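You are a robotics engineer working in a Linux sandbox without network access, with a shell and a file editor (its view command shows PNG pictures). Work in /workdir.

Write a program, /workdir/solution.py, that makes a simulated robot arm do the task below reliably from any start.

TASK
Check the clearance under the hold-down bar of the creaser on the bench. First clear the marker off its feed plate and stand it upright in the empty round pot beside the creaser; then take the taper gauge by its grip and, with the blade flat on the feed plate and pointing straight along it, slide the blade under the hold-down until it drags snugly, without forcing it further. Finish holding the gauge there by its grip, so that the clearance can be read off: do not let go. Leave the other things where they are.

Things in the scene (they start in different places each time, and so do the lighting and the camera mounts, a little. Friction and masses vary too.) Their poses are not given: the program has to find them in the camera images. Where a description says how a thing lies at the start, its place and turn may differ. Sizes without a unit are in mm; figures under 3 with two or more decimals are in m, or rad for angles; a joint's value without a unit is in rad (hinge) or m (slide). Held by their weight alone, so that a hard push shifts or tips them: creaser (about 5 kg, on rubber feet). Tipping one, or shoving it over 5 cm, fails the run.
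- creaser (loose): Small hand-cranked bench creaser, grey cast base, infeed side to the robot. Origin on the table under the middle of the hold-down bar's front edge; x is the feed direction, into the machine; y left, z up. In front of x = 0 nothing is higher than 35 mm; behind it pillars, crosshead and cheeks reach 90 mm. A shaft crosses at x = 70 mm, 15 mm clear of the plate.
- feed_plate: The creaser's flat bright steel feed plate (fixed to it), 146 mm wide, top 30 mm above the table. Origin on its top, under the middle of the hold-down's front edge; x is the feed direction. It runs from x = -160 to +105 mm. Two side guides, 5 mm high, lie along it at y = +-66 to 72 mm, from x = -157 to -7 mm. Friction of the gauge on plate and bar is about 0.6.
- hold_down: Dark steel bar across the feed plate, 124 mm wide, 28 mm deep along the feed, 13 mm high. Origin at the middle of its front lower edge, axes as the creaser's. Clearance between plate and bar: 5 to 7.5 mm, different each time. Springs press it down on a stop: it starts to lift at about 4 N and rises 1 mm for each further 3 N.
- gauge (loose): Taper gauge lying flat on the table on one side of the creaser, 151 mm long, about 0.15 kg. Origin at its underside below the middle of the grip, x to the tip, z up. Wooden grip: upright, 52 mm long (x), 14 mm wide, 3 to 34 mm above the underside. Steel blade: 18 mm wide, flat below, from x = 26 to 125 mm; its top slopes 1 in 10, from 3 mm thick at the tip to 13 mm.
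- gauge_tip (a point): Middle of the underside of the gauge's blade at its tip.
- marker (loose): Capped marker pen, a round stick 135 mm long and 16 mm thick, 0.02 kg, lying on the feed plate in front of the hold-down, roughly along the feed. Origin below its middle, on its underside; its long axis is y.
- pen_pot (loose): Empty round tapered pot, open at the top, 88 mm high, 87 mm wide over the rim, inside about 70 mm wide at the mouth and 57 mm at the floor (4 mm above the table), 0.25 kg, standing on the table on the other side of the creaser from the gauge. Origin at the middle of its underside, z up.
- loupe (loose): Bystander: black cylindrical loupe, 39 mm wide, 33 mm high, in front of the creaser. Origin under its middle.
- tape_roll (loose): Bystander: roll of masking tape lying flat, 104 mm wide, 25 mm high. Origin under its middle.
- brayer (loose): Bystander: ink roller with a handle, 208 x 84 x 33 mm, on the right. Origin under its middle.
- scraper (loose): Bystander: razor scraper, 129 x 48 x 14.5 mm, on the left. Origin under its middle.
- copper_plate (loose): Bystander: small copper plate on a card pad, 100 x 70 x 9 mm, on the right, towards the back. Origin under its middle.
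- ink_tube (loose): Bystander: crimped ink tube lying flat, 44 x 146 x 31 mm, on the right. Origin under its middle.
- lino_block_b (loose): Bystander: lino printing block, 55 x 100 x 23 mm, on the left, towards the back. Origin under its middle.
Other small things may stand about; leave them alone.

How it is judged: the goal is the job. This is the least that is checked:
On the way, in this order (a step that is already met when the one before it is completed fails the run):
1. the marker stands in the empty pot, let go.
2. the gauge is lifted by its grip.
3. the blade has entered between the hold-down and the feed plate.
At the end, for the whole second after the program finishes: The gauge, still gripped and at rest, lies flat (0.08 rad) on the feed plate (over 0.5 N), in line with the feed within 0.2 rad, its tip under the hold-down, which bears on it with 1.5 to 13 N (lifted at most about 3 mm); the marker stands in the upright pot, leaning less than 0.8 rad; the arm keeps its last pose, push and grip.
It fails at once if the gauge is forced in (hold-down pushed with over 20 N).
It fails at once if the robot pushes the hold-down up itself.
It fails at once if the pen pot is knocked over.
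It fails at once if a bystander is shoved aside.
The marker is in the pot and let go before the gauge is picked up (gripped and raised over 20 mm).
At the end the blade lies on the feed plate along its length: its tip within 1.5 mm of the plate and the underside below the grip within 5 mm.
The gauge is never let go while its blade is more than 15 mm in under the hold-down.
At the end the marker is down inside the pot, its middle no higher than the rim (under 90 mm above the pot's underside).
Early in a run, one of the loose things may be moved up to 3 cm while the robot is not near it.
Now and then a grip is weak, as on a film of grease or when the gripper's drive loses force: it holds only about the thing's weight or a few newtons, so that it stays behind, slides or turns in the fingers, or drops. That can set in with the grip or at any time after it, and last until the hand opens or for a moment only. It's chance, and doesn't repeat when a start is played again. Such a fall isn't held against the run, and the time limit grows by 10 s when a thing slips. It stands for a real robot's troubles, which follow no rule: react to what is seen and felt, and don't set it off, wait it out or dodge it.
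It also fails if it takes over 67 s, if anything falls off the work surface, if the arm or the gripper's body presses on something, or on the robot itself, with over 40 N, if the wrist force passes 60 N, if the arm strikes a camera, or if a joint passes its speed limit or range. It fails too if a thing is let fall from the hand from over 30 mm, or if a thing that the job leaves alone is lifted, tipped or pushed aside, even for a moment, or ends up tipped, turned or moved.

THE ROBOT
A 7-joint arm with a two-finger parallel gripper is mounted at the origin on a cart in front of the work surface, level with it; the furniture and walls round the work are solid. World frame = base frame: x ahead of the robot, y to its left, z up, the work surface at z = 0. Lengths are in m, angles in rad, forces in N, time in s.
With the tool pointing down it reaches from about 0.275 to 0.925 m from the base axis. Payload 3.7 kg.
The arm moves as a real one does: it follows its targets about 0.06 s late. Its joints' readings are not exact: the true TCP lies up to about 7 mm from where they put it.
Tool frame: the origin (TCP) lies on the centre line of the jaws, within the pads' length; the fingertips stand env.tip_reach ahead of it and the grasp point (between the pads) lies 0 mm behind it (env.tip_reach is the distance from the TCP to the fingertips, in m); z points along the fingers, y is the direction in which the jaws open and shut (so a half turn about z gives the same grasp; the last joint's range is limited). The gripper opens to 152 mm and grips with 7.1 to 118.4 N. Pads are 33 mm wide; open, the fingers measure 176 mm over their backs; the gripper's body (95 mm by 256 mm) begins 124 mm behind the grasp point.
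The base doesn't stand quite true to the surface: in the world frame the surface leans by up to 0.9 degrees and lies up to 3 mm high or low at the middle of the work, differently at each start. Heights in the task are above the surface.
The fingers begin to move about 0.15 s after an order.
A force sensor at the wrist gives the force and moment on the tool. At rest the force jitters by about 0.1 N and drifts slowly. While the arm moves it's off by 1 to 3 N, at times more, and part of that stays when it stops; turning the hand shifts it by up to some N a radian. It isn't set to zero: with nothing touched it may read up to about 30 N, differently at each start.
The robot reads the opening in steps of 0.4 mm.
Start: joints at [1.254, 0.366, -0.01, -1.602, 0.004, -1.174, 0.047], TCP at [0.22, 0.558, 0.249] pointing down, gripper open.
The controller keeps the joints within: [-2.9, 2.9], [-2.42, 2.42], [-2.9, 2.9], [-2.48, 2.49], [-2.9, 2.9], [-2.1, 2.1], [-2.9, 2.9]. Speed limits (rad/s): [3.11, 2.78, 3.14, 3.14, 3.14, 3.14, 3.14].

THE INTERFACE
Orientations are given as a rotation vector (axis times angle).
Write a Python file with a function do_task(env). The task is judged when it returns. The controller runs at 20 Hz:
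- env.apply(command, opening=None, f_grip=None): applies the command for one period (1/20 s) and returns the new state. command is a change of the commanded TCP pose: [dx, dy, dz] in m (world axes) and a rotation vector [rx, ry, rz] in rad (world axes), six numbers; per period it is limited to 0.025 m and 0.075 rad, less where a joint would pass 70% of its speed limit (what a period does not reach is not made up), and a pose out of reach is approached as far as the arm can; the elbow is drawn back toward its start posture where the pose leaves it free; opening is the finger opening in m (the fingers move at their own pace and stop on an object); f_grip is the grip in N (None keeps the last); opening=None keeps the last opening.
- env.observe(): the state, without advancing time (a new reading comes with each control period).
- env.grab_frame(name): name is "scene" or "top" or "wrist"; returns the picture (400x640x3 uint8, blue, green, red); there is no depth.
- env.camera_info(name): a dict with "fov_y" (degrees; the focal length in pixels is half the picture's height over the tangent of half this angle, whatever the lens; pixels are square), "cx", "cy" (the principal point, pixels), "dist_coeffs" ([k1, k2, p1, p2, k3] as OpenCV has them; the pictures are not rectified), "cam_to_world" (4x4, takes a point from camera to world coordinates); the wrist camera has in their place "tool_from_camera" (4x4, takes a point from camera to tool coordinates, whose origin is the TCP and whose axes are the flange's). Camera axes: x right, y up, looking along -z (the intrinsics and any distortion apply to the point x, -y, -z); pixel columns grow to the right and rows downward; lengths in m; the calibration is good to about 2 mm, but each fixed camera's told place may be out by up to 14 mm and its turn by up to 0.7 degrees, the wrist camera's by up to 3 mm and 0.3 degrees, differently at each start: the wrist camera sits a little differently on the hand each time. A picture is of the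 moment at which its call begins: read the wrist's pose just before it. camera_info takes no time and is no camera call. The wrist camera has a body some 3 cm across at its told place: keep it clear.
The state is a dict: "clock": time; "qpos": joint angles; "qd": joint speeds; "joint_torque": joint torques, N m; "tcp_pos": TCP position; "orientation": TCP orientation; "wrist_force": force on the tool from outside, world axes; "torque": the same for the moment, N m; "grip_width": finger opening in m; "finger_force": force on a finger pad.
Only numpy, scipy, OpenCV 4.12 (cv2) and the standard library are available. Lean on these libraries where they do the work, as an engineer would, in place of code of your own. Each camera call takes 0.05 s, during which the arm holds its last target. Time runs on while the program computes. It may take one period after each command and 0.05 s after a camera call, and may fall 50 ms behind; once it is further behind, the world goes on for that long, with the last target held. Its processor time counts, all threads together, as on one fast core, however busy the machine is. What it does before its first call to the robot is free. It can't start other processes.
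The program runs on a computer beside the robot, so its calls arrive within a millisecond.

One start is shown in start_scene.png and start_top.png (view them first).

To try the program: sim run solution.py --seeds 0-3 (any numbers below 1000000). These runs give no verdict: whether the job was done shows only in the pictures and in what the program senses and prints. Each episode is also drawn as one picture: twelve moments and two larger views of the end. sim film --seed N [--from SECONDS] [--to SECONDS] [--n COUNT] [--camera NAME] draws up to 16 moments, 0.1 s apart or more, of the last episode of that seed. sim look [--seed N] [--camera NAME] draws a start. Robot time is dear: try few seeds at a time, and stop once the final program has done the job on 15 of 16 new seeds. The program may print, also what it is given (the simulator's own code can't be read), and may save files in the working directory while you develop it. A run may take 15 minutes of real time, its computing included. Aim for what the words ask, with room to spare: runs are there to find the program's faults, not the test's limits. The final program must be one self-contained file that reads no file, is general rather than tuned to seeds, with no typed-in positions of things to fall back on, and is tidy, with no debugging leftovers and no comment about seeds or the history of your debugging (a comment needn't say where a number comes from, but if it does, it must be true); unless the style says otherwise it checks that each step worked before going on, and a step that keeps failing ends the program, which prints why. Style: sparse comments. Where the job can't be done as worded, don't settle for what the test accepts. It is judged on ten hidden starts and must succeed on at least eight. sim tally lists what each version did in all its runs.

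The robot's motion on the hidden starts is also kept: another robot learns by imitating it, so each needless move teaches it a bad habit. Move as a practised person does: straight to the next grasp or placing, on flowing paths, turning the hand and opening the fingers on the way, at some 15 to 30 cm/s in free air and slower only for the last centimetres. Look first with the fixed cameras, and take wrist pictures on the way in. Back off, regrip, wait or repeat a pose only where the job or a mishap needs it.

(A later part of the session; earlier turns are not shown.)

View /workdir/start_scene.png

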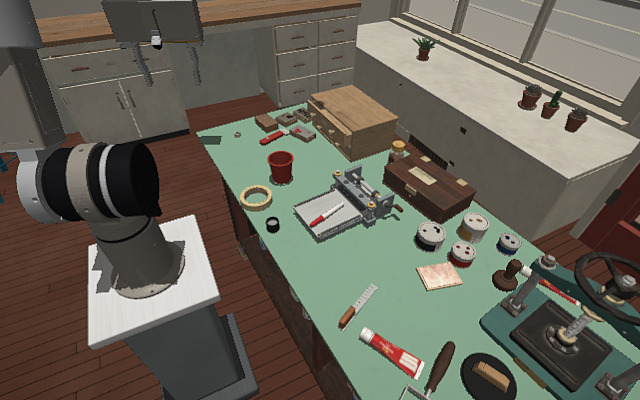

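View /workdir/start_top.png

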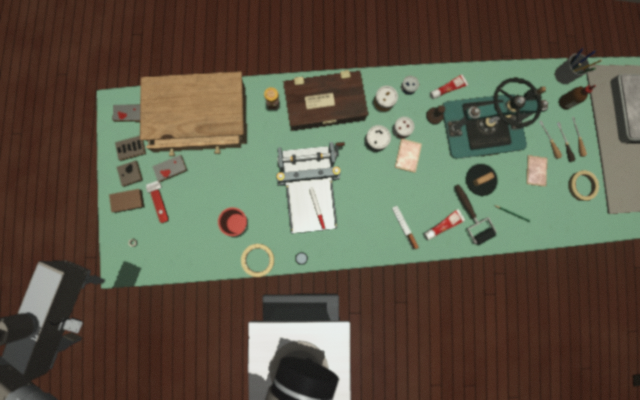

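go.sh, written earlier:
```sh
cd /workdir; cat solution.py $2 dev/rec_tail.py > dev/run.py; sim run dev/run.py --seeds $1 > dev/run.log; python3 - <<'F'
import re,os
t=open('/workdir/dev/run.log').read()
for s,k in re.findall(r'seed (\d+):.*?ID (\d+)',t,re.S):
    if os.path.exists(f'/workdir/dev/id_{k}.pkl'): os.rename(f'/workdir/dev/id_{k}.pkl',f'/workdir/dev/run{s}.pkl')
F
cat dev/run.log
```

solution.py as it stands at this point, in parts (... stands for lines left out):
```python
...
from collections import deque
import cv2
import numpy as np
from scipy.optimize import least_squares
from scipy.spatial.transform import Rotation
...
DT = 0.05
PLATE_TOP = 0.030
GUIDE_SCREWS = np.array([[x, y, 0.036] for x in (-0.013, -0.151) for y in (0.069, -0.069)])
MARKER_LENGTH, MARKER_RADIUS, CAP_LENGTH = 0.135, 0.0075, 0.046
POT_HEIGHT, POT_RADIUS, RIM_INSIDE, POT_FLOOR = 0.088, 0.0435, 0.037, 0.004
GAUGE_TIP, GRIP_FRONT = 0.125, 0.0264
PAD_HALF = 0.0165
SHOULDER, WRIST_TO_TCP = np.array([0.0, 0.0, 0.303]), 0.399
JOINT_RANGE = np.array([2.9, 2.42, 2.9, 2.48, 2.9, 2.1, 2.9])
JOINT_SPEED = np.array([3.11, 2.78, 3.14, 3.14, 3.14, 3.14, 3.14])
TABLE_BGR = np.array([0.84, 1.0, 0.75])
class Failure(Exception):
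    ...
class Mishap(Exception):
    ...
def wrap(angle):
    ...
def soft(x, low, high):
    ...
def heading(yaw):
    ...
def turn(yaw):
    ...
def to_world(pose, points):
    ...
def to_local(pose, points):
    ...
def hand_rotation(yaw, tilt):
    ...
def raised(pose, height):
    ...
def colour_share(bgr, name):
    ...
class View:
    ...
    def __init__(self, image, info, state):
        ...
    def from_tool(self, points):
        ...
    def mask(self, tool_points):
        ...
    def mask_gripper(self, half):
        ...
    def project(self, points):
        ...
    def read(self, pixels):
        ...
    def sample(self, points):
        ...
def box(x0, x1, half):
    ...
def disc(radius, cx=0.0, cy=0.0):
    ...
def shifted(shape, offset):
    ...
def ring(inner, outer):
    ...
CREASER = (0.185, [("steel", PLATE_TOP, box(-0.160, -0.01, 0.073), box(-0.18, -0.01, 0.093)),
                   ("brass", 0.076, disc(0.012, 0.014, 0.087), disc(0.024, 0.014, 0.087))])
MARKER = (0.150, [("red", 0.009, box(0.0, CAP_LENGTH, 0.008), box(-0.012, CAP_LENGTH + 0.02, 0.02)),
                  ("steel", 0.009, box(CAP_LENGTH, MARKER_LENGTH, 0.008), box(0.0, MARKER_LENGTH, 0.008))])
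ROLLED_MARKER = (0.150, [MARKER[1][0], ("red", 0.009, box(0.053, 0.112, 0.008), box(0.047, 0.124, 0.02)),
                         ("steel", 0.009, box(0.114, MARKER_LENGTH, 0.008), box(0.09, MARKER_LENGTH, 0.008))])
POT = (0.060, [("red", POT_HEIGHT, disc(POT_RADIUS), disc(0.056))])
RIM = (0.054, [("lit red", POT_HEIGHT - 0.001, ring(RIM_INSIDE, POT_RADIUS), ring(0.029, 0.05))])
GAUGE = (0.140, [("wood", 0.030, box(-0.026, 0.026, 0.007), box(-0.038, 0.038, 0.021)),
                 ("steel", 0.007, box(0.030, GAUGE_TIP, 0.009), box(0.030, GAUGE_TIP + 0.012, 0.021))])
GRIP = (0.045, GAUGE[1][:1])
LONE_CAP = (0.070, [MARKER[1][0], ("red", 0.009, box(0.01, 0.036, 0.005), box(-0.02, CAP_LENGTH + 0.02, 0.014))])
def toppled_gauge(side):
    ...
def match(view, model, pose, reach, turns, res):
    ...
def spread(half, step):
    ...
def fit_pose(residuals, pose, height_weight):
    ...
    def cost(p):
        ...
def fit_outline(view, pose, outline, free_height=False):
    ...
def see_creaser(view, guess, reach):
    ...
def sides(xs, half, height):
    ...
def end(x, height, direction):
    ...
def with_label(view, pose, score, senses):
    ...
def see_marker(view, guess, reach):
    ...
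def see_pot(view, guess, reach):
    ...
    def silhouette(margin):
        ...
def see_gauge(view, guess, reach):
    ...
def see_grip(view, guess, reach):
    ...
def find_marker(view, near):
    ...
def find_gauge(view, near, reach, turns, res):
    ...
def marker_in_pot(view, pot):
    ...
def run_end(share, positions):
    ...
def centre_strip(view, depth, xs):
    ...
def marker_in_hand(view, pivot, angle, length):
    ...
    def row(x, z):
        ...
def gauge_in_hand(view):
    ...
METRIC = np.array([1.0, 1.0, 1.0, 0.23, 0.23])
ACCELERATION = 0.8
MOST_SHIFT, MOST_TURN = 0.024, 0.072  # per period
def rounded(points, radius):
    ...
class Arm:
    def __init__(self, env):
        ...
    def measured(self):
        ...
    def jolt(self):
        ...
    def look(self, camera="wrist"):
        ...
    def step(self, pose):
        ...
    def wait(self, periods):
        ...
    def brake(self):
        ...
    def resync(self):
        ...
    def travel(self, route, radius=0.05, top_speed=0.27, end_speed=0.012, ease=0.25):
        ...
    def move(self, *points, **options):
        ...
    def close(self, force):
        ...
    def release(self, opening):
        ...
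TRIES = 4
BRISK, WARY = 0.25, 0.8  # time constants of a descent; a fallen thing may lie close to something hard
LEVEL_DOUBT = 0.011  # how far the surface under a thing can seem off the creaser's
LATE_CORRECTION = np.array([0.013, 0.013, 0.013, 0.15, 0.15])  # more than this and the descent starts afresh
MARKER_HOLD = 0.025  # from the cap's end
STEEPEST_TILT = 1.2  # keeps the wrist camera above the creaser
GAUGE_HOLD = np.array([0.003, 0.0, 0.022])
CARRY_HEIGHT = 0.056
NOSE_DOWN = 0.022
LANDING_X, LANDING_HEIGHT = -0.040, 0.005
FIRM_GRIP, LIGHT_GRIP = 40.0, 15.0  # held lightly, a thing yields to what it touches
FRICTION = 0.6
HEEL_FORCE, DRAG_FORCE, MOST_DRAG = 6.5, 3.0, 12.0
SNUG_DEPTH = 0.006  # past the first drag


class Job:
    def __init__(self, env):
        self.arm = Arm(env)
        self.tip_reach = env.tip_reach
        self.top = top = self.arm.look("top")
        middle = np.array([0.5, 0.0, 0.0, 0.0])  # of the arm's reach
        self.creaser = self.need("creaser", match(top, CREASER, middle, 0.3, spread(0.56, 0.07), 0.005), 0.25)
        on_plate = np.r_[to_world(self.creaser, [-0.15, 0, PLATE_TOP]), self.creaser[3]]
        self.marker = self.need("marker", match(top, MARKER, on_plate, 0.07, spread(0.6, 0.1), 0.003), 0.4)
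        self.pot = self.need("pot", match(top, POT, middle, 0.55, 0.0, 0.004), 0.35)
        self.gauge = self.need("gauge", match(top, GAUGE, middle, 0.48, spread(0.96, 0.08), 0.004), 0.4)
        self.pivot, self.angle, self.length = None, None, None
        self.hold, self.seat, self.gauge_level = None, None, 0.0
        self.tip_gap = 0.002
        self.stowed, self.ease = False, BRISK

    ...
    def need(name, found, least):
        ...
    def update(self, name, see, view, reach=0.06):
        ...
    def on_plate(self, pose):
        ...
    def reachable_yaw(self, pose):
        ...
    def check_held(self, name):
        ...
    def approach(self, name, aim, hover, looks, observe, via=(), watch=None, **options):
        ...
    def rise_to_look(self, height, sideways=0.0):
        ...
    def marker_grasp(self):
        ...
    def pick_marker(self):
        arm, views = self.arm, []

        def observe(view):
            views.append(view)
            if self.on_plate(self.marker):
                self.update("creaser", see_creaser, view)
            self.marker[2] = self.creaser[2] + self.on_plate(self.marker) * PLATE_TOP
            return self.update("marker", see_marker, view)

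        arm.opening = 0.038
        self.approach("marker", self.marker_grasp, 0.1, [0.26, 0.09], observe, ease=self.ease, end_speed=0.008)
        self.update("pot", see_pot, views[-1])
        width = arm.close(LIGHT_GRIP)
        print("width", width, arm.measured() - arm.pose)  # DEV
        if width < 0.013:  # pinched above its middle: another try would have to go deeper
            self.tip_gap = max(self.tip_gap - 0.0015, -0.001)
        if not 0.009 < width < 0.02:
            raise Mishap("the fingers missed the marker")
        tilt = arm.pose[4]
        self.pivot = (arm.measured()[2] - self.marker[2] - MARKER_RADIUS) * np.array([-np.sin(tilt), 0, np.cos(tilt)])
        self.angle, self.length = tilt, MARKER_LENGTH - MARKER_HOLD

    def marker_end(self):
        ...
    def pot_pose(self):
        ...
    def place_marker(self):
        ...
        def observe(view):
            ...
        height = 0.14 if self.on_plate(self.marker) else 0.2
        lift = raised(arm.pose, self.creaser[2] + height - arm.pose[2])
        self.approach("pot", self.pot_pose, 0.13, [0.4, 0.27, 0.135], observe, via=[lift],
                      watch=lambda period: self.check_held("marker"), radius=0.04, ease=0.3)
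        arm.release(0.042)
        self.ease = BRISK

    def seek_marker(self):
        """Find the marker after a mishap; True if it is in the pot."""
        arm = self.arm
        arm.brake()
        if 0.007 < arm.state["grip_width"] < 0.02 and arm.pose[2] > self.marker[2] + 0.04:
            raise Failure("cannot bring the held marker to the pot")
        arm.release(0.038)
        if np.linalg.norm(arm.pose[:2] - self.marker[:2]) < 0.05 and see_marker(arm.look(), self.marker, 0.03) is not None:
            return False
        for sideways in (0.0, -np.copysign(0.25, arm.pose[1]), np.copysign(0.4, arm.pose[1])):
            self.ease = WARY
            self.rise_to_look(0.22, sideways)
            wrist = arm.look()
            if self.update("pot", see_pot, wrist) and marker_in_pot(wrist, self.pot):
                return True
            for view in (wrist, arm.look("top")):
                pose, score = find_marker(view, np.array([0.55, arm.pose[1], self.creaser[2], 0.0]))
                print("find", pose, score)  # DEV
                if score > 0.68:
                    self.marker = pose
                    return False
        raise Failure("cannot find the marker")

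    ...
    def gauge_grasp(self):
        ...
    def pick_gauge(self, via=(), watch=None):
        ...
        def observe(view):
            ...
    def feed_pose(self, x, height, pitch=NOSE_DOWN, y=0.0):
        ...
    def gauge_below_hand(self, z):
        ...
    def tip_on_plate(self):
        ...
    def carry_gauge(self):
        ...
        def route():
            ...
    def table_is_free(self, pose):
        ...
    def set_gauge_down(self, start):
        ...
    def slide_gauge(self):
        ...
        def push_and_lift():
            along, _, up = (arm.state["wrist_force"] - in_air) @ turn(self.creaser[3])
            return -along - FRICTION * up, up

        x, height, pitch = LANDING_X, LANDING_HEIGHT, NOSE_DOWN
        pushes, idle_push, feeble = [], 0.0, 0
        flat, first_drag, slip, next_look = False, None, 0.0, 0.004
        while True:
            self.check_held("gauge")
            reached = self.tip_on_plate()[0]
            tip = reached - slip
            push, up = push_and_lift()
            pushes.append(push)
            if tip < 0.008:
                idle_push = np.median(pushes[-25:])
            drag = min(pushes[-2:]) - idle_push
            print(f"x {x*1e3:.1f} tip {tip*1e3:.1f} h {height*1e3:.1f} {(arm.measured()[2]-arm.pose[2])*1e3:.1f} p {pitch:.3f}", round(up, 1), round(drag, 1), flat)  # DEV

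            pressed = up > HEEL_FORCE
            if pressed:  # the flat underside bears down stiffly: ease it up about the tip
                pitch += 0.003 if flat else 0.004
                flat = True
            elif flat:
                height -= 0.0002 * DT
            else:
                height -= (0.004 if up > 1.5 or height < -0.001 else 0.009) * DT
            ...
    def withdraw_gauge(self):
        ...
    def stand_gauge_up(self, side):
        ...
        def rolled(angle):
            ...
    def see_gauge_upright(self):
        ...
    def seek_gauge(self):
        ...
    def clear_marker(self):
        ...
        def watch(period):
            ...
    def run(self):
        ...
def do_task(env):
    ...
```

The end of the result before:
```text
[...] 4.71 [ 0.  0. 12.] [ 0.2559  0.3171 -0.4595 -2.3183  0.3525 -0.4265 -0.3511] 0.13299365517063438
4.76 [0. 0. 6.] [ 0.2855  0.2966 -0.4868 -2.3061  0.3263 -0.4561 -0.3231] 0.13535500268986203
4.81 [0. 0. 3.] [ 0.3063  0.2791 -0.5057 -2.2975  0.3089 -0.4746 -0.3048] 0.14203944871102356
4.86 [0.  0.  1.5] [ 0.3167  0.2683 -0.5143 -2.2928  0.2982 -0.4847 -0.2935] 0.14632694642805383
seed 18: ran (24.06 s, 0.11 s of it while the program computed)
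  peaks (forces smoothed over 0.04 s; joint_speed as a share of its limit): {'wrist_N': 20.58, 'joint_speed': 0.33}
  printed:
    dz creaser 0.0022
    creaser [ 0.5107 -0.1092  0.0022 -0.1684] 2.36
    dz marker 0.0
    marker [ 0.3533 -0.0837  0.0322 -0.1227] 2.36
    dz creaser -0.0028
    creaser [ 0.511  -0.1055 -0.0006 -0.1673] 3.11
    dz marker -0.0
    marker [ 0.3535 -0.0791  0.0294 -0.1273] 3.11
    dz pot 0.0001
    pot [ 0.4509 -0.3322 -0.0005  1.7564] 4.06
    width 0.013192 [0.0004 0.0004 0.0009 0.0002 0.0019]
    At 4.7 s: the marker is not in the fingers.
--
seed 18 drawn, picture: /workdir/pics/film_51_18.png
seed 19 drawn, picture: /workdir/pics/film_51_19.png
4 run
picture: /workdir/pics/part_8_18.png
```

```bash
cd /workdir && cat > /tmp/e7.py <<'EOF'
exec(open('dev/ed.py').read())
rep("self.tip_gap = 0.002","self.tip_gap = 0.001")
rep("if width < 0.013:  #","if width < 0.0135:  #")
rep("max(self.tip_gap - 0.0015, -0.001)","max(self.tip_gap - 0.0015, -0.002)")
rep("LANDING_X, LANDING_HEIGHT = -0.040, 0.005","LANDING_X, LANDING_HEIGHT = -0.040, 0.0035")
rep("or height < -0.001 else","or height < -0.002 else")
rep('''    def seek_marker(self):''','''    def seek_marker(self):''')
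save()
EOF
python3 /tmp/e7.py; cp solution.py dev/v2_dev.py; sed -i '/# DEV$/d' solution.py; python3 -m pyflakes solution.py 2>&1 | head; awk 'length>120{print FILENAME": "FNR": "length}' solution.py; sed -n '/^TRIES/,$p' solution.py
```

```text
solution.py: 710: 123
solution.py: 787: 127
solution.py: 813: 121
TRIES = 4
BRISK, WARY = 0.25, 0.8  # time constants of a descent; a fallen thing may lie close to something hard
LEVEL_DOUBT = 0.011  # how far the surface under a thing can seem off the creaser's
LATE_CORRECTION = np.array([0.013, 0.013, 0.013, 0.15, 0.15])  # more than this and the descent starts afresh
MARKER_HOLD = 0.025  # from the cap's end
STEEPEST_TILT = 1.2  # keeps the wrist camera above the creaser
GAUGE_HOLD = np.array([0.003, 0.0, 0.022])
CARRY_HEIGHT = 0.056
NOSE_DOWN = 0.022
LANDING_X, LANDING_HEIGHT = -0.040, 0.0035
FIRM_GRIP, LIGHT_GRIP = 40.0, 15.0  # held lightly, a thing yields to what it touches
FRICTION = 0.6
HEEL_FORCE, DRAG_FORCE, MOST_DRAG = 6.5, 3.0, 12.0
SNUG_DEPTH = 0.006  # past the first drag


class Job:
    def __init__(self, env):
        self.arm = Arm(env)
        self.tip_reach = env.tip_reach
        self.top = top = self.arm.look("top")
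        middle = np.array([0.5, 0.0, 0.0, 0.0])  # of the arm's reach
        self.creaser = self.need("creaser", match(top, CREASER, middle, 0.3, spread(0.56, 0.07), 0.005), 0.25)
        on_plate = np.r_[to_world(self.creaser, [-0.15, 0, PLATE_TOP]), self.creaser[3]]
        self.marker = self.need("marker", match(top, MARKER, on_plate, 0.07, spread(0.6, 0.1), 0.003), 0.4)
        self.pot = self.need("pot", match(top, POT, middle, 0.55, 0.0, 0.004), 0.35)
        self.gauge = self.need("gauge", match(top, GAUGE, middle, 0.48, spread(0.96, 0.08), 0.004), 0.4)
        self.pivot, self.angle, self.length = None, None, None
        self.hold, self.seat, self.gauge_level = None, None, 0.0
        self.tip_gap = 0.001
        self.stowed, self.ease = False, BRISK

    @staticmethod
    def need(name, found, least):
        if found[1] < least:
            raise Failure(f"cannot find the {name}")
        return found[0]

    def update(self, name, see, view, reach=0.06):
        pose = see(view, getattr(self, name), reach)
        if pose is not None:
            level = self.creaser[2] + (name in ("marker", "gauge") and self.on_plate(pose)) * PLATE_TOP
            pose[2] = np.clip(pose[2], level - LEVEL_DOUBT, level + LEVEL_DOUBT)
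            setattr(self, name, pose)
        return pose is not None

    def on_plate(self, pose):
        """Whether the middle of the marker or the gauge, or of what the hand holds, is over the feed plate."""
        x, y, _ = to_local(self.creaser, to_world(pose, [0.055, 0, 0]))
        return -0.165 < x < 0.0 and abs(y) < 0.073

    def reachable_yaw(self, pose):
        bearing = np.arctan2(pose[1], pose[0])
        turned = wrap(pose[3] - bearing)
        if abs(turned) > 2.6:
            turned = np.copysign(2.6, turned if abs(self.arm.pose[3] - bearing) < 1.0 else self.arm.pose[3] - bearing)
        return bearing + turned

    def check_held(self, name):
        if self.arm.state["grip_width"] < 0.007:
            raise Mishap(f"the {name} is not in the fingers")

    def approach(self, name, aim, hover, looks, observe, via=(), watch=None, **options):
        """Go down to aim() from above, looking at the given distances from it on the way."""
        arm = self.arm
        for _ in range(3):
            goal, due = aim(), list(looks)
            for period, left in enumerate(arm.travel(lambda: [*via, raised(goal, hover), goal], **options)):
                if watch:
                    watch(period)
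                if left < 0.012 and arm.jolt()[2] > 3.0:
                    arm.move(raised(arm.pose, arm.measured()[2] - arm.pose[2] + 0.001), end_speed=0.04)
                    return
                if period > 5 and np.linalg.norm(arm.jolt()) > 12.0:
                    arm.move(raised(arm.pose, 0.05), end_speed=0.1)
                    break
                if due and left < due[0]:
                    due = [distance for distance in due if distance <= left]
                    before, seen, goal = goal, observe(arm.look()), aim()
                    if not due and (not seen or arm.limited or np.abs((goal - before) / LATE_CORRECTION).max() > 1):
                        arm.brake()
                        break
            else:
                return
            arm.move(raised(goal, hover), end_speed=0.05)
            arm.resync()
            via, looks = (), [np.inf]
        raise Mishap(f"cannot line up with the {name}")

    def rise_to_look(self, height, sideways=0.0):
        arm = self.arm
        x, y, z, yaw, _ = arm.pose
        z = max(z, self.creaser[2] + height)
        above = np.array([max(x, 0.38), y + sideways, z, np.clip(yaw, -0.8, 0.8), 0.0])
        arm.move(raised(arm.pose, z - arm.pose[2]), above, end_speed=0.05)
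        arm.resync()

    # ------------------------------------------------------------ marker

    def marker_grasp(self):
        """The hand at the cap, leaning back as far as the elbow allows."""
        point, yaw = to_world(self.marker, [MARKER_HOLD, 0, 0]), self.reachable_yaw(self.marker)
        for tilt in np.arange(0.22, 0.0, -0.01):
            position = point + [0, 0, self.tip_reach * np.cos(tilt) + PAD_HALF * np.sin(tilt) + self.tip_gap]
            wrist = position - hand_rotation(yaw, tilt).apply([0, 0, WRIST_TO_TCP])
            if np.linalg.norm(wrist - SHOULDER) > 0.355:
                break
        return np.r_[position, yaw, tilt]

    def pick_marker(self):
        arm, views = self.arm, []

        def observe(view):
            views.append(view)
            if self.on_plate(self.marker):
                self.update("creaser", see_creaser, view)
            self.marker[2] = self.creaser[2] + self.on_plate(self.marker) * PLATE_TOP
            return self.update("marker", see_marker, view)

        arm.opening = 0.038
        self.approach("marker", self.marker_grasp, 0.1, [0.26, 0.09], observe, ease=self.ease, end_speed=0.008)
        self.update("pot", see_pot, views[-1])
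        width = arm.close(LIGHT_GRIP)
        if width < 0.0135:  # pinched above its middle: another try would have to go deeper
            self.tip_gap = max(self.tip_gap - 0.0015, -0.002)
        if not 0.009 < width < 0.02:
            raise Mishap("the fingers missed the marker")
        tilt = arm.pose[4]
        self.pivot = (arm.measured()[2] - self.marker[2] - MARKER_RADIUS) * np.array([-np.sin(tilt), 0, np.cos(tilt)])
        self.angle, self.length = tilt, MARKER_LENGTH - MARKER_HOLD

    def marker_end(self):
        return self.pivot + self.length * np.array([np.cos(self.angle), 0, np.sin(self.angle)])

    def pot_pose(self):
        """The hand with the marker's end just off the pot's floor, reaching in from the creaser's side."""
        tilt = min(np.pi / 2 - self.angle, STEEPEST_TILT)
        reach, back, wrist_reach = np.hypot(*self.pot[:2]), WRIST_TO_TCP * np.sin(STEEPEST_TILT), 0.5
        swing = np.arccos(np.clip((reach ** 2 + back ** 2 - wrist_reach ** 2) / (2 * reach * back), -1, 0.7))
        side = np.sign(to_local(self.creaser, self.pot[:3])[1])
        yaw = np.arctan2(self.pot[1], self.pot[0]) + side * (swing - np.pi)
        lean = np.pi / 2 - self.angle - tilt
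        foot = self.pot[:3] + 0.03 * np.tan(lean) * heading(yaw) + [0, 0, POT_FLOOR + 0.005]
        return np.r_[foot - hand_rotation(yaw, -tilt).apply(self.marker_end()), yaw, -tilt]

    def place_marker(self):
        arm, sightings = self.arm, []

        def observe(view):
            self.angle, self.length = marker_in_hand(view, self.pivot, self.angle, self.length)
            view.mask([point + [x, y, 0] for point in (self.pivot, self.marker_end())
                       for x in (-0.003, 0.003) for y in (-0.011, 0.011)])
            sightings.append(self.update("pot", see_pot, view))
            return any(sightings)

        height = 0.14 if self.on_plate(self.marker) else 0.2
        lift = raised(arm.pose, self.creaser[2] + height - arm.pose[2])
        self.approach("pot", self.pot_pose, 0.13, [0.4, 0.27, 0.135], observe, via=[lift],
                      watch=lambda period: self.check_held("marker"), radius=0.04, ease=0.3)
        arm.release(0.042)
        self.ease = BRISK

    def seek_marker(self):
        """Find the marker after a mishap; True if it is in the pot."""
        arm = self.arm
        arm.brake()
        if 0.007 < arm.state["grip_width"] < 0.02 and arm.pose[2] > self.marker[2] + 0.04:
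            raise Failure("cannot bring the held marker to the pot")
        arm.release(0.038)
        if np.linalg.norm(arm.pose[:2] - self.marker[:2]) < 0.05 and see_marker(arm.look(), self.marker, 0.03) is not None:
            return False
        for sideways in (0.0, -np.copysign(0.25, arm.pose[1]), np.copysign(0.4, arm.pose[1])):
            self.ease = WARY
            self.rise_to_look(0.22, sideways)
            wrist = arm.look()
            if self.update("pot", see_pot, wrist) and marker_in_pot(wrist, self.pot):
                return True
            for view in (wrist, arm.look("top")):
                pose, score = find_marker(view, np.array([0.55, arm.pose[1], self.creaser[2], 0.0]))
                if score > 0.68:
                    self.marker = pose
                    return False
        raise Failure("cannot find the marker")

    # ------------------------------------------------------------ gauge

    def gauge_grasp(self):
        return np.r_[to_world(self.gauge, GAUGE_HOLD), self.reachable_yaw(self.gauge), 0.0]

    def pick_gauge(self, via=(), watch=None):
        arm = self.arm

        def observe(view):
            return self.update("gauge", see_grip if self.on_plate(self.gauge) else see_gauge, view)

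        arm.opening = 0.042
        offset = arm.pose - self.gauge_grasp()
        hover = 0.105 if np.hypot(*offset[:2]) > 0.02 else max(offset[2], 0.002)
        self.approach("gauge", self.gauge_grasp, hover, [0.22, 0.08], observe, via, watch, ease=self.ease)
        if not self.on_plate(self.gauge):
            self.gauge_level = self.gauge[2]
        width = arm.close(LIGHT_GRIP)
        self.hold = to_local(self.gauge, arm.measured()[:3])
        self.seat = gauge_in_hand(arm.look())
        self.hold[0] += np.clip(GRIP_FRONT - self.seat[0] - self.hold[0], -0.012, 0.012)
        if not 0.011 < width < 0.0165:
            raise Mishap("the fingers are not on the gauge's grip")

    def feed_pose(self, x, height, pitch=NOSE_DOWN, y=0.0):
        """The hand with the gauge's tip at the given place over the feed plate."""
        length = GAUGE_TIP - self.hold[0]
        point = [x - length, y, PLATE_TOP + height + self.hold[2] + pitch * length]
        return np.r_[to_world(self.creaser, point), self.creaser[3], -pitch]

    def gauge_below_hand(self, z):
        pose = self.arm.measured()
        return np.r_[pose[:2] - self.hold[0] * heading(pose[3])[:2], z, pose[3]]

    def tip_on_plate(self):
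        return to_local(self.creaser, to_world(self.gauge_below_hand(0.0), [GAUGE_TIP, 0, 0]))

    def carry_gauge(self):
        arm, start = self.arm, self.arm.pose.copy()
        tip_x, tip_y, _ = self.tip_on_plate()
        side, from_plate = np.sign(tip_y), self.on_plate(self.gauge)
        lift = raised(start, 0.016 if from_plate else CARRY_HEIGHT)
        skirt = tip_x > -0.03 and abs(tip_y) > 0.16
        droop = 0.0

        def route():
            height = CARRY_HEIGHT - PLATE_TOP + droop
            beside = [self.feed_pose(-0.045, height, y=side * 0.14)] if skirt else []
            over = [] if from_plate else [self.feed_pose(LANDING_X - 0.008, height - 0.003, y=side * 0.055)]
            return [lift, *beside, *over, self.feed_pose(LANDING_X - 0.008, LANDING_HEIGHT + 0.008),
                    self.feed_pose(LANDING_X, LANDING_HEIGHT)]

        crossing, looked = from_plate, -20
        for period, left in enumerate(arm.travel(route, radius=0.035, end_speed=0.025)):
            self.check_held("gauge")
            weak = arm.state["finger_force"] < 0.5 * arm.grip_force
            arm.grip_force = FIRM_GRIP if period > 2 and left > 0.04 else LIGHT_GRIP
            if period > 8 and np.linalg.norm(arm.jolt()) > 12.0:
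                arm.move(raised(arm.pose - 5 * arm.stride, 0.01), end_speed=0.05)
                self.set_gauge_down(start)
                raise Mishap("the gauge struck something")
            near = abs(self.tip_on_plate()[1]) < 0.14 and period > 6
            if not crossing and (near or weak or period == 6 or (period == looked + 12 and abs(self.tip_on_plate()[1]) > 0.2)):
                view, looked = arm.look(), period
                front, tip = gauge_in_hand(view)
                droop = max(droop, 2.6 * (self.seat[1] - tip))
                if front < -0.02:
                    raise Mishap("the gauge is not in the fingers")
                if weak or abs(front - self.seat[0]) > 0.006 or droop > (0.008 if period <= 6 else 0.025):
                    arm.brake()
                    self.set_gauge_down(start)
                    raise Mishap("the gauge slipped in the fingers")
                if near:
                    crossing = True
                    self.update("creaser", see_creaser, view, 0.04)
        arm.resync()

    def table_is_free(self, pose):
        x, y = np.meshgrid(np.arange(-0.05, 0.17, 0.005), spread(0.045, 0.005))
        bgr = self.top.sample(to_world(pose, np.dstack([x, y, 0 * x])))[0]
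        return (bgr[..., 1] > 1.12 * bgr[..., 2]).mean() > 0.99

    def set_gauge_down(self, start):
        """Lay the gauge on the nearest free spot on the way back to where it was picked up."""
        arm = self.arm
        if self.on_plate(arm.pose) and abs(self.tip_on_plate()[1]) < 0.05:
            spot = self.feed_pose(-0.035, 0.0, 0.0)
        else:
            back = [np.r_[arm.pose[:2], start[2], arm.pose[3], 0.0] * (1 - t) + start * t for t in np.linspace(0, 1, 20)]
            spot = next((p for p in back if self.table_is_free(np.r_[p[:2], 0.0, p[3]])), start)
        above = raised(spot, arm.pose[2] - spot[2])
        for left in arm.travel(lambda: [above, raised(spot, -0.002)], radius=0.015, top_speed=0.2, ease=0.35):
            self.check_held("gauge")
            if -arm.stride[2] > np.hypot(*arm.stride[:2]):
                arm.grip_force = 10.0
            if left < 0.03 and arm.jolt()[2] > 6.0:
                break

    def slide_gauge(self):
        """Land the blade tip first, flatten it, and feed it in until it drags; returns the tip's depth."""
        arm = self.arm
        arm.grip_force = LIGHT_GRIP
        in_air = np.median(arm.forces, axis=0)

        def push_and_lift():
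            along, _, up = (arm.state["wrist_force"] - in_air) @ turn(self.creaser[3])
            return -along - FRICTION * up, up

        x, height, pitch = LANDING_X, LANDING_HEIGHT, NOSE_DOWN
        pushes, idle_push, feeble = [], 0.0, 0
        flat, first_drag, slip, next_look = False, None, 0.0, 0.004
        while True:
            self.check_held("gauge")
            reached = self.tip_on_plate()[0]
            tip = reached - slip
            push, up = push_and_lift()
            pushes.append(push)
            if tip < 0.008:
                idle_push = np.median(pushes[-25:])
            drag = min(pushes[-2:]) - idle_push

            pressed = up > HEEL_FORCE
            if pressed:  # the flat underside bears down stiffly: ease it up about the tip
                pitch += 0.003 if flat else 0.004
                flat = True
            elif flat:
                height -= 0.0002 * DT
            else:
                height -= (0.004 if up > 1.5 or height < -0.002 else 0.009) * DT
            if height < -0.014 or pitch > NOSE_DOWN + 0.08:
                raise Mishap("the gauge does not settle on the feed plate")

            feeble = feeble + 1 if arm.state["finger_force"] < 0.5 * LIGHT_GRIP else 0
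            if feeble > 4 and first_drag is None:
                raise Mishap("the grip has lost its force")
            if first_drag is None and drag > DRAG_FORCE and not pressed:
                if tip < 0.008:
                    raise Mishap("the blade caught on the hold-down's edge")
                first_drag = tip
            snug = first_drag is not None and (tip > first_drag + SNUG_DEPTH or (drag > MOST_DRAG and not pressed))
            if snug or reached > next_look:
                arm.wait(3 if snug else 0)
                next_look, slipped = reached + 0.018, self.seat[0] - gauge_in_hand(arm.look())[0]
                if slipped > slip + 0.007 or slipped > 0.012:
                    raise Mishap("the gauge slides back in the fingers")
                if slipped > slip + 0.002:
                    slip = slipped
                elif snug and push_and_lift()[0] - idle_push > DRAG_FORCE:
                    return tip
                elif snug:
                    first_drag = None
            if tip > 0.062:
                raise Mishap("the hold-down does not bear on the blade")
            if flat:
                x += (0.024 if first_drag is None else 0.014) * DT
            else:
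                x += (0.02 if tip < -0.008 else 0.003) * DT
            arm.step(self.feed_pose(x, height, pitch))

    def withdraw_gauge(self):
        """Draw the blade clear of the hold-down, so that the fingers may open."""
        arm = self.arm
        arm.grip_force = 60.0
        for _ in range(8):
            slip = self.seat[0] - gauge_in_hand(arm.look())[0]
            depth = self.tip_on_plate()[0] - slip
            if depth < -0.008:
                return
            if slip < -0.012:
                break
            back = min(depth + 0.014, 0.012 if depth > 0.015 else 0.03)
            arm.move(arm.pose + np.r_[-back * heading(self.creaser[3]) + [0, 0, 0.0003], 0, 0], end_speed=0.03)
        raise Failure("the gauge is stuck under the hold-down")

    def stand_gauge_up(self, side):
        """Pinch the toppled gauge's grip end to end and roll it over its lower edge until it drops upright."""
        arm = self.arm
        yaw = self.reachable_yaw(self.gauge + [0, 0, 0, side * np.pi / 2])

        def rolled(angle):
            out, up, _ = turn(angle) @ [0.035, 0.0165, 0.0]
            return np.r_[to_world(self.gauge, [0.0, side * out, up + 0.004 * angle]), yaw, angle - 0.14]

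        arm.opening = 0.076
        self.approach("toppled gauge", lambda: rolled(0.0), 0.07, [], lambda view: True, ease=self.ease)
        if not 0.048 < arm.close(LIGHT_GRIP) < 0.056:
            raise Mishap("the fingers missed the toppled gauge")
        for left in arm.travel(lambda: [rolled(angle) for angle in np.linspace(0.15, 1.2, 8)], end_speed=0.03):
            if left < 0.08 and np.linalg.norm(arm.jolt()) > 12.0:
                break
        arm.release(0.076)
        arm.move(raised(arm.pose, 0.04), end_speed=0.1)
        self.gauge[:3] = to_world(self.gauge, [0.0, -side * 0.009, 0.0])

    def see_gauge_upright(self):
        """Look at the gauge from straight above and stand it up if it has toppled; False if it is not there."""
        arm = self.arm
        for _ in range(3):
            arm.opening = 0.09
            arm.move(raised(self.gauge_grasp(), 0.105), end_speed=0.03)
            arm.resync()
            pose, score, side = find_gauge(arm.look(), self.gauge, 0.04, spread(0.3, 0.04), 0.002)
            if score < 0.5:
                return False
            self.gauge = pose
            if not side:
                return True
            self.stand_gauge_up(side)
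        raise Failure("cannot stand the toppled gauge up")

    def seek_gauge(self):
        """Open the fingers and find the gauge again."""
        arm = self.arm
        arm.brake()
        if self.hold is not None:
            on_plate = self.on_plate(arm.pose)
            if 0.007 < arm.state["grip_width"] < 0.02 and on_plate:
                self.withdraw_gauge()
            self.gauge = self.gauge_below_hand(self.creaser[2] + PLATE_TOP if on_plate else self.gauge_level)
        self.hold = None
        arm.release(max(0.042, arm.state["grip_width"] + 0.02))
        see = see_grip if self.on_plate(self.gauge) else see_gauge
        if arm.pose[2] < self.gauge_grasp()[2] + 0.014 and self.update("gauge", see, arm.look(), 0.03):
            return
        near = np.r_[self.gauge[:2], self.gauge_level, 0.0]
        middle = np.r_[to_world(self.creaser, [-0.09, 0, PLATE_TOP]), self.creaser[3]]
        for sideways in (0.0, -np.copysign(0.2, arm.pose[1])):
            self.ease = WARY
            self.rise_to_look(0.16, sideways)
            view = arm.look()
            self.gauge, score, _ = find_gauge(view, near, 0.2, spread(3.1, 0.1), 0.004)
            if score > 0.5 and not self.on_plate(self.gauge) and self.see_gauge_upright():
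                return
            self.gauge, score = match(view, GRIP, middle, 0.09, spread(1.5, 0.1), 0.002)
            if score > 0.55 and self.on_plate(self.gauge):
                return
        raise Failure("cannot find the gauge")

    # ------------------------------------------------------------ sequence

    def clear_marker(self):
        """Put the marker in the pot and, if it is seen there while leaving, go on to grip the gauge."""
        arm = self.arm

        def watch(period):
            if period == 7 and not self.stowed:
                self.stowed = marker_in_pot(arm.look(), self.pot)
                if not self.stowed:
                    raise Mishap("the marker is not in the pot")

        self.pick_marker()
        self.place_marker()
        away = arm.pose + np.r_[0.06 * heading(arm.pose[3]) + [0, 0, 0.035], 0, 0]
        self.pick_gauge([away], watch)

    def run(self):
        mishaps = {False: 0, True: 0}  # before and after the marker is stowed
        while True:
            try:
                if mishaps[self.stowed] and self.stowed:
                    self.seek_gauge()
                elif mishaps[self.stowed]:
                    self.stowed = self.seek_marker()
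                if self.stowed:
                    self.pick_gauge()
                else:
                    self.clear_marker()
                self.carry_gauge()
                depth = self.slide_gauge()
                print(f"The gauge drags snugly with its tip {depth * 1000:.0f} mm in.")
                return
            except Mishap as mishap:
                print(f"At {self.arm.state['clock']:.1f} s: {mishap}.")
                mishaps[self.stowed] += 1
                if mishaps[self.stowed] == TRIES:
                    raise Failure(f"{mishap}, after {TRIES} tries") from None


def do_task(env):
    try:
        Job(env).run()
    except Failure as failure:
        print(f"Stopped: {failure}.")
```

```bash
cd /workdir && cat > /tmp/e8.py <<'EOF'
exec(open('dev/ed.py').read())
rep('''        if np.linalg.norm(arm.pose[:2] - self.marker[:2]) < 0.05 and see_marker(arm.look(), self.marker, 0.03) is not None:
''','''        close_by = np.linalg.norm(arm.pose[:2] - self.marker[:2]) < 0.05
        if close_by and see_marker(arm.look(), self.marker, 0.03) is not None:
''')
rep('''            self.ease = WARY
            self.rise_to_look(0.22, sideways)
''','''            self.rise_to_look(0.22, sideways)
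''')
rep('''                    self.marker = pose
                    return False''','''                    self.marker, self.ease = pose, WARY
                    return False''')
rep('''            near = abs(self.tip_on_plate()[1]) < 0.14 and period > 6
            if not crossing and (near or weak or period == 6 or (period == looked + 12 and abs(self.tip_on_plate()[1]) > 0.2)):
''','''            aside = abs(self.tip_on_plate()[1])
            near = aside < 0.14 and period > 6
            if not crossing and (near or weak or period == 6 or (period == looked + 12 and aside > 0.2)):
''')
rep('''            back = [np.r_[arm.pose[:2], start[2], arm.pose[3], 0.0] * (1 - t) + start * t for t in np.linspace(0, 1, 20)]
''','''            back = np.linspace(np.r_[arm.pose[:2], start[2], arm.pose[3], 0.0], start, 20)
''')
rep("if mishaps[self.stowed] and self.stowed:\n                    self.seek_gauge()\n                elif mishaps[self.stowed]:","if mishaps[True]:\n                    self.seek_gauge()\n                elif mishaps[False]:")
rep("# from the cap's end\nSTEEPEST","# from the cap's end\nSTEEPEST")
save()
EOF
python3 /tmp/e8.py; grep -n "DEV\|print(" solution.py; python3 -m pyflakes solution.py; sim run solution.py --seeds 100-103
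```

```text
995:                print(f"The gauge drags snugly with its tip {depth * 1000:.0f} mm in.")
998:                print(f"At {self.arm.state['clock']:.1f} s: {mishap}.")
1008:        print(f"Stopped: {failure}.")
seed 100: ran (20.72 s, 0.12 s of it while the program computed)
  peaks (forces smoothed over 0.04 s; joint_speed as a share of its limit): {'wrist_N': 37.88, 'joint_speed': 0.35}
  printed:
    The gauge drags snugly with its tip 50 mm in.
seed 101: ran (20.4 s, 0.15 s of it while the program computed)
  peaks (forces smoothed over 0.04 s; joint_speed as a share of its limit): {'wrist_N': 11.51, 'joint_speed': 0.44}
  printed:
    The gauge drags snugly with its tip 37 mm in.
seed 102: ran (22.55 s, 0.2 s of it while the program computed)
  peaks (forces smoothed over 0.04 s; joint_speed as a share of its limit): {'wrist_N': 20.38, 'joint_speed': 0.34}
  printed:
    The gauge drags snugly with its tip 29 mm in.
seed 103: ran (21.0 s, 0.2 s of it while the program computed)
  peaks (forces smoothed over 0.04 s; joint_speed as a share of its limit): {'wrist_N': 31.97, 'joint_speed': 0.45}
  printed:
    The gauge drags snugly with its tip 28 mm in.
seed 100 drawn, picture: /workdir/pics/film_55_100.png
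seed 101 drawn, picture: /workdir/pics/film_55_101.png
seed 102 drawn, picture: /workdir/pics/film_55_102.png
seed 103 drawn, picture: /workdir/pics/film_55_103.png
4 run
```

View /workdir/pics/film_55_100.png

View /workdir/pics/film_55_102.png

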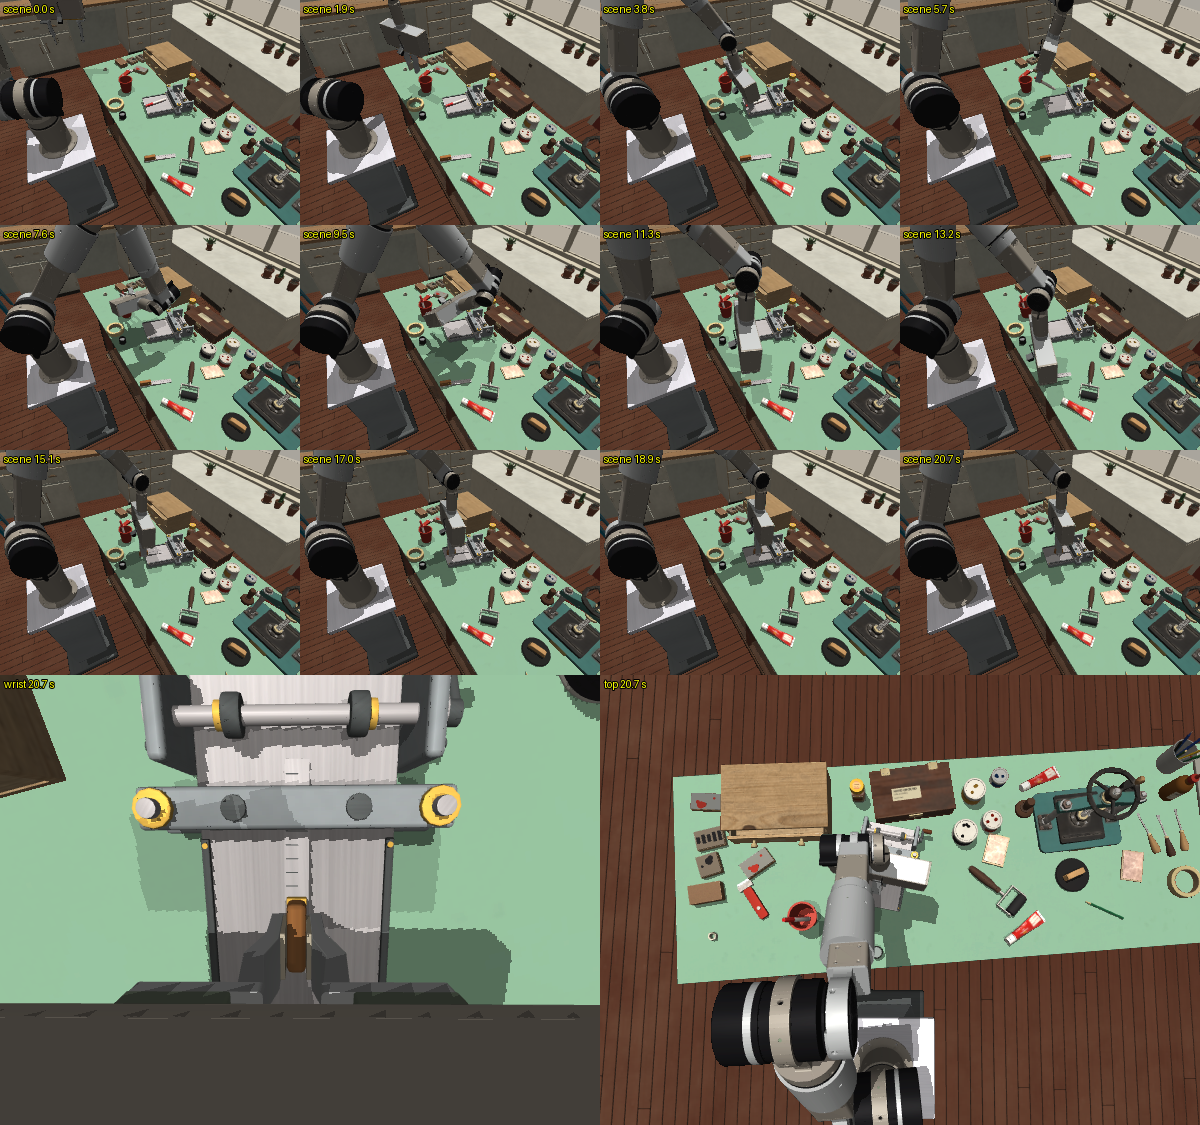

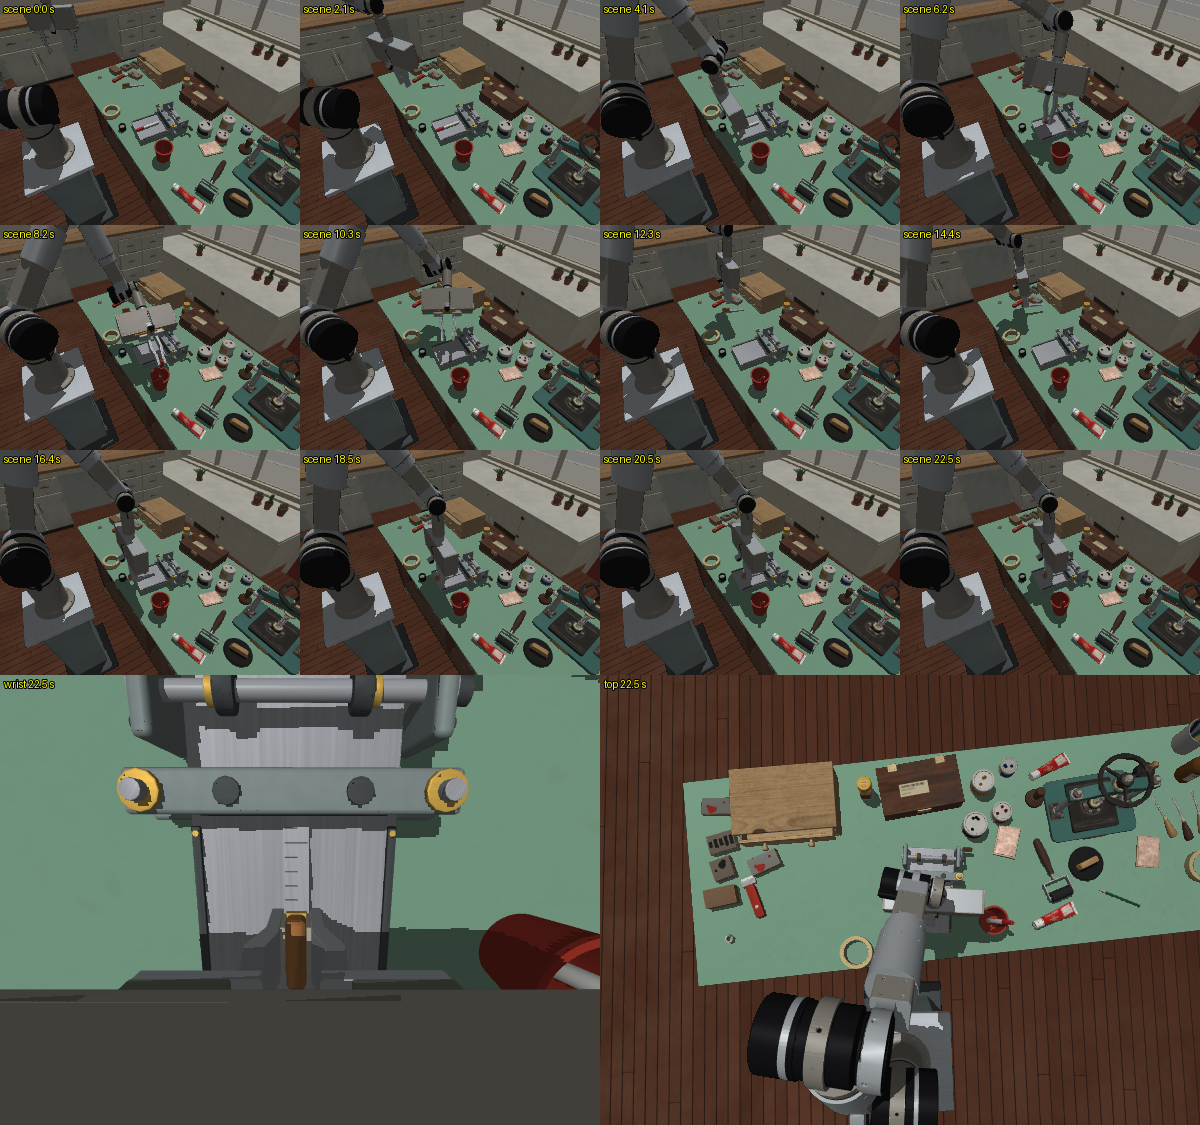

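```bash
cd /workdir && bash dev/go.sh 100 >/dev/null; grep -v ID dev/run.log; bash dev/go.sh 103 >/dev/null; grep -v ID dev/run.log; python3 - <<'EOF'
import pickle,numpy as np
for k in (100,103):
    log,pics=pickle.load(open(f'/workdir/dev/run{k}.pkl','rb'))
    F=np.array([l['wrist_force'] for l in log]);from scipy.ndimage import median_filter as m
    d=F-m(F,(31,1));n=np.linalg.norm(d,axis=1);i=n.argmax()
    print(k,[(round(log[j]['clock'],2),round(n[j])) for j in np.where(n>9)[0]])
    for j in range(i-8,i+10): l=log[j];print(round(l['clock'],2),np.round(l['tcp_pos']*1e3,1),np.round(l['cmd'][2]*1e3,2),np.round(d[j],1),round(l['grip_width']*1e3,1),round(l['finger_force'],1))
EOF
```

```text
seed 100: ran (23.75 s, 0.1 s of it while the program computed)
  peaks (forces smoothed over 0.04 s; joint_speed as a share of its limit): {'wrist_N': 30.9, 'joint_speed': 0.35}
  printed:
    At 15.8 s: the gauge struck something.
    The gauge drags snugly with its tip 50 mm in.
seed 100 drawn, picture: /workdir/pics/film_56_100.png
1 run
seed 103: ran (20.87 s, 0.12 s of it while the program computed)
  peaks (forces smoothed over 0.04 s; joint_speed as a share of its limit): {'wrist_N': 22.25, 'joint_speed': 0.43}
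  printed:
    The gauge drags snugly with its tip 29 mm in.
seed 103 drawn, picture: /workdir/pics/film_57_103.png
1 run
100 [(3.95, 10), (4.0, 15), (4.05, 15), (4.1, 15), (4.15, 17), (4.2, 21), (4.25, 14), (4.3, 17), (4.35, 21), (4.4, 28), (4.45, 32), (15.0, 21), (15.05, 21), (15.1, 15), (15.8, 15), (15.85, 15), (15.9, 15), (15.95, 15), (16.05, 13), (16.1, 11), (16.15, 9), (18.95, 12)]
4.05 [514.5  16.5  40.5] 0.27 [-3.2  7.1 12.4] 38.0 6.3
4.1 [514.5  16.5  40.5] 0.0 [-4.2  5.3 13.1] 38.0 6.7
4.15 [514.6  16.6  40.4] 0.0 [-6.4  2.6 15.6] 38.0 7.8
4.2 [514.6  16.6  40.4] 0.0 [-8.4  3.2 19.4] 38.0 9.7
4.25 [515.1  16.3  40.4] 0.0 [ 0.9 -0.3 14.2] 33.4 7.1
4.3 [515.2  16.1  40.4] 0.0 [-0.1 -0.1 17.3] 24.1 8.7
4.35 [515.4  16.   40.3] 0.0 [-0.4  1.4 20.7] 14.7 32.3
4.4 [515.4  16.   40.2] 0.0 [-3.7  1.  28. ] 14.4 34.2
4.45 [515.4  16.   40.2] 2.0 [-6.5  2.9 31.3] 14.4 35.0
4.5 [515.4  15.7  40.7] 4.0 [ 2.2 -0.  -1.4] 14.7 15.2
4.55 [513.7  15.7  42.2] 6.0 [ 2.2 -0.6 -3.2] 14.7 14.7
4.6 [509.8  15.8  45.5] 8.0 [ 1.1 -0.  -4.5] 14.7 14.7
4.65 [506.4  15.5  51.8] 10.0 [-0.8 -0.3 -4.7] 14.7 14.7
4.7 [505.5  15.   61.2] 12.0 [-0.1 -0.  -4.1] 14.7 14.7
4.75 [505.9  14.8  73.1] 13.5 [ 0.9  0.  -3.1] 14.7 14.7
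4.8 [506.6  14.8  86.6] 11.9 [0.4 0.3 0.3] 14.7 14.7
4.85 [507.3  15.3 100.1] 9.91 [ 0.6 -0.2  2.7] 14.7 14.7
4.9 [507.9  16.5 111.9] 7.57 [ 0.6 -0.5  2.2] 14.7 14.7
103 [(4.62, 13), (4.67, 20), (12.77, 9), (12.82, 20), (12.92, 24), (12.97, 14), (17.02, 15)]
12.47 [521.  285.   17.3] 0.0 [0.7 0.2 0. ] 41.9 0.0
12.52 [520.7 285.1  16.8] 0.0 [-0.1  0.1  0. ] 41.9 0.0
12.57 [520.5 285.3  16.6] 0.0 [-0.2 -0.3  0.3] 41.9 0.0
12.62 [520.5 285.2  16.4] 0.0 [ 0.1 -0.4 -0. ] 37.2 0.0
12.67 [520.6 284.9  16.3] 0.0 [ 0.3 -0.3  0.5] 27.9 0.0
12.72 [520.7 284.6  16.1] 0.0 [-0.1 -0.4  0.2] 17.5 0.0
12.77 [520.8 284.6  16. ] 0.0 [-2.6  0.4  9. ] 14.0 15.0
12.82 [520.8 284.6  15.9] 0.0 [-5.5  0.  19.2] 14.0 15.0
12.92 [520.8 284.6  15.8] 2.0 [-7.   0.  22.8] 14.0 15.0
12.97 [520.9 284.6  15.8] 4.0 [-4.2  1.3 13. ] 14.0 15.0
13.02 [520.5 284.   16.8] 6.0 [ 1.8  0.5 -3.1] 14.0 15.0
13.07 [518.2 282.4  20.1] 8.0 [ 0.6  0.2 -5.1] 14.0 15.0
13.12 [515.1 280.5  26.5] 10.0 [-1.7 -2.2 -3.9] 14.0 40.0
13.17 [513.7 279.7  35.7] 8.65 [-1.   0.2 -1.5] 14.0 40.0
13.22 [513.8 279.7  45.7] 6.65 [-0.5  1.4 -0.2] 14.0 40.0
13.32 [514.9 278.8  59.8] 5.11 [ 0.9  0.9 -1.3] 14.0 40.0
13.37 [515.9 277.7  64.7] 3.61 [3.4 3.1 1.3] 14.0 40.0
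13.42 [514.8 273.6  69.1] 1.67 [3.1 2.6 0.9] 14.0 40.0
```

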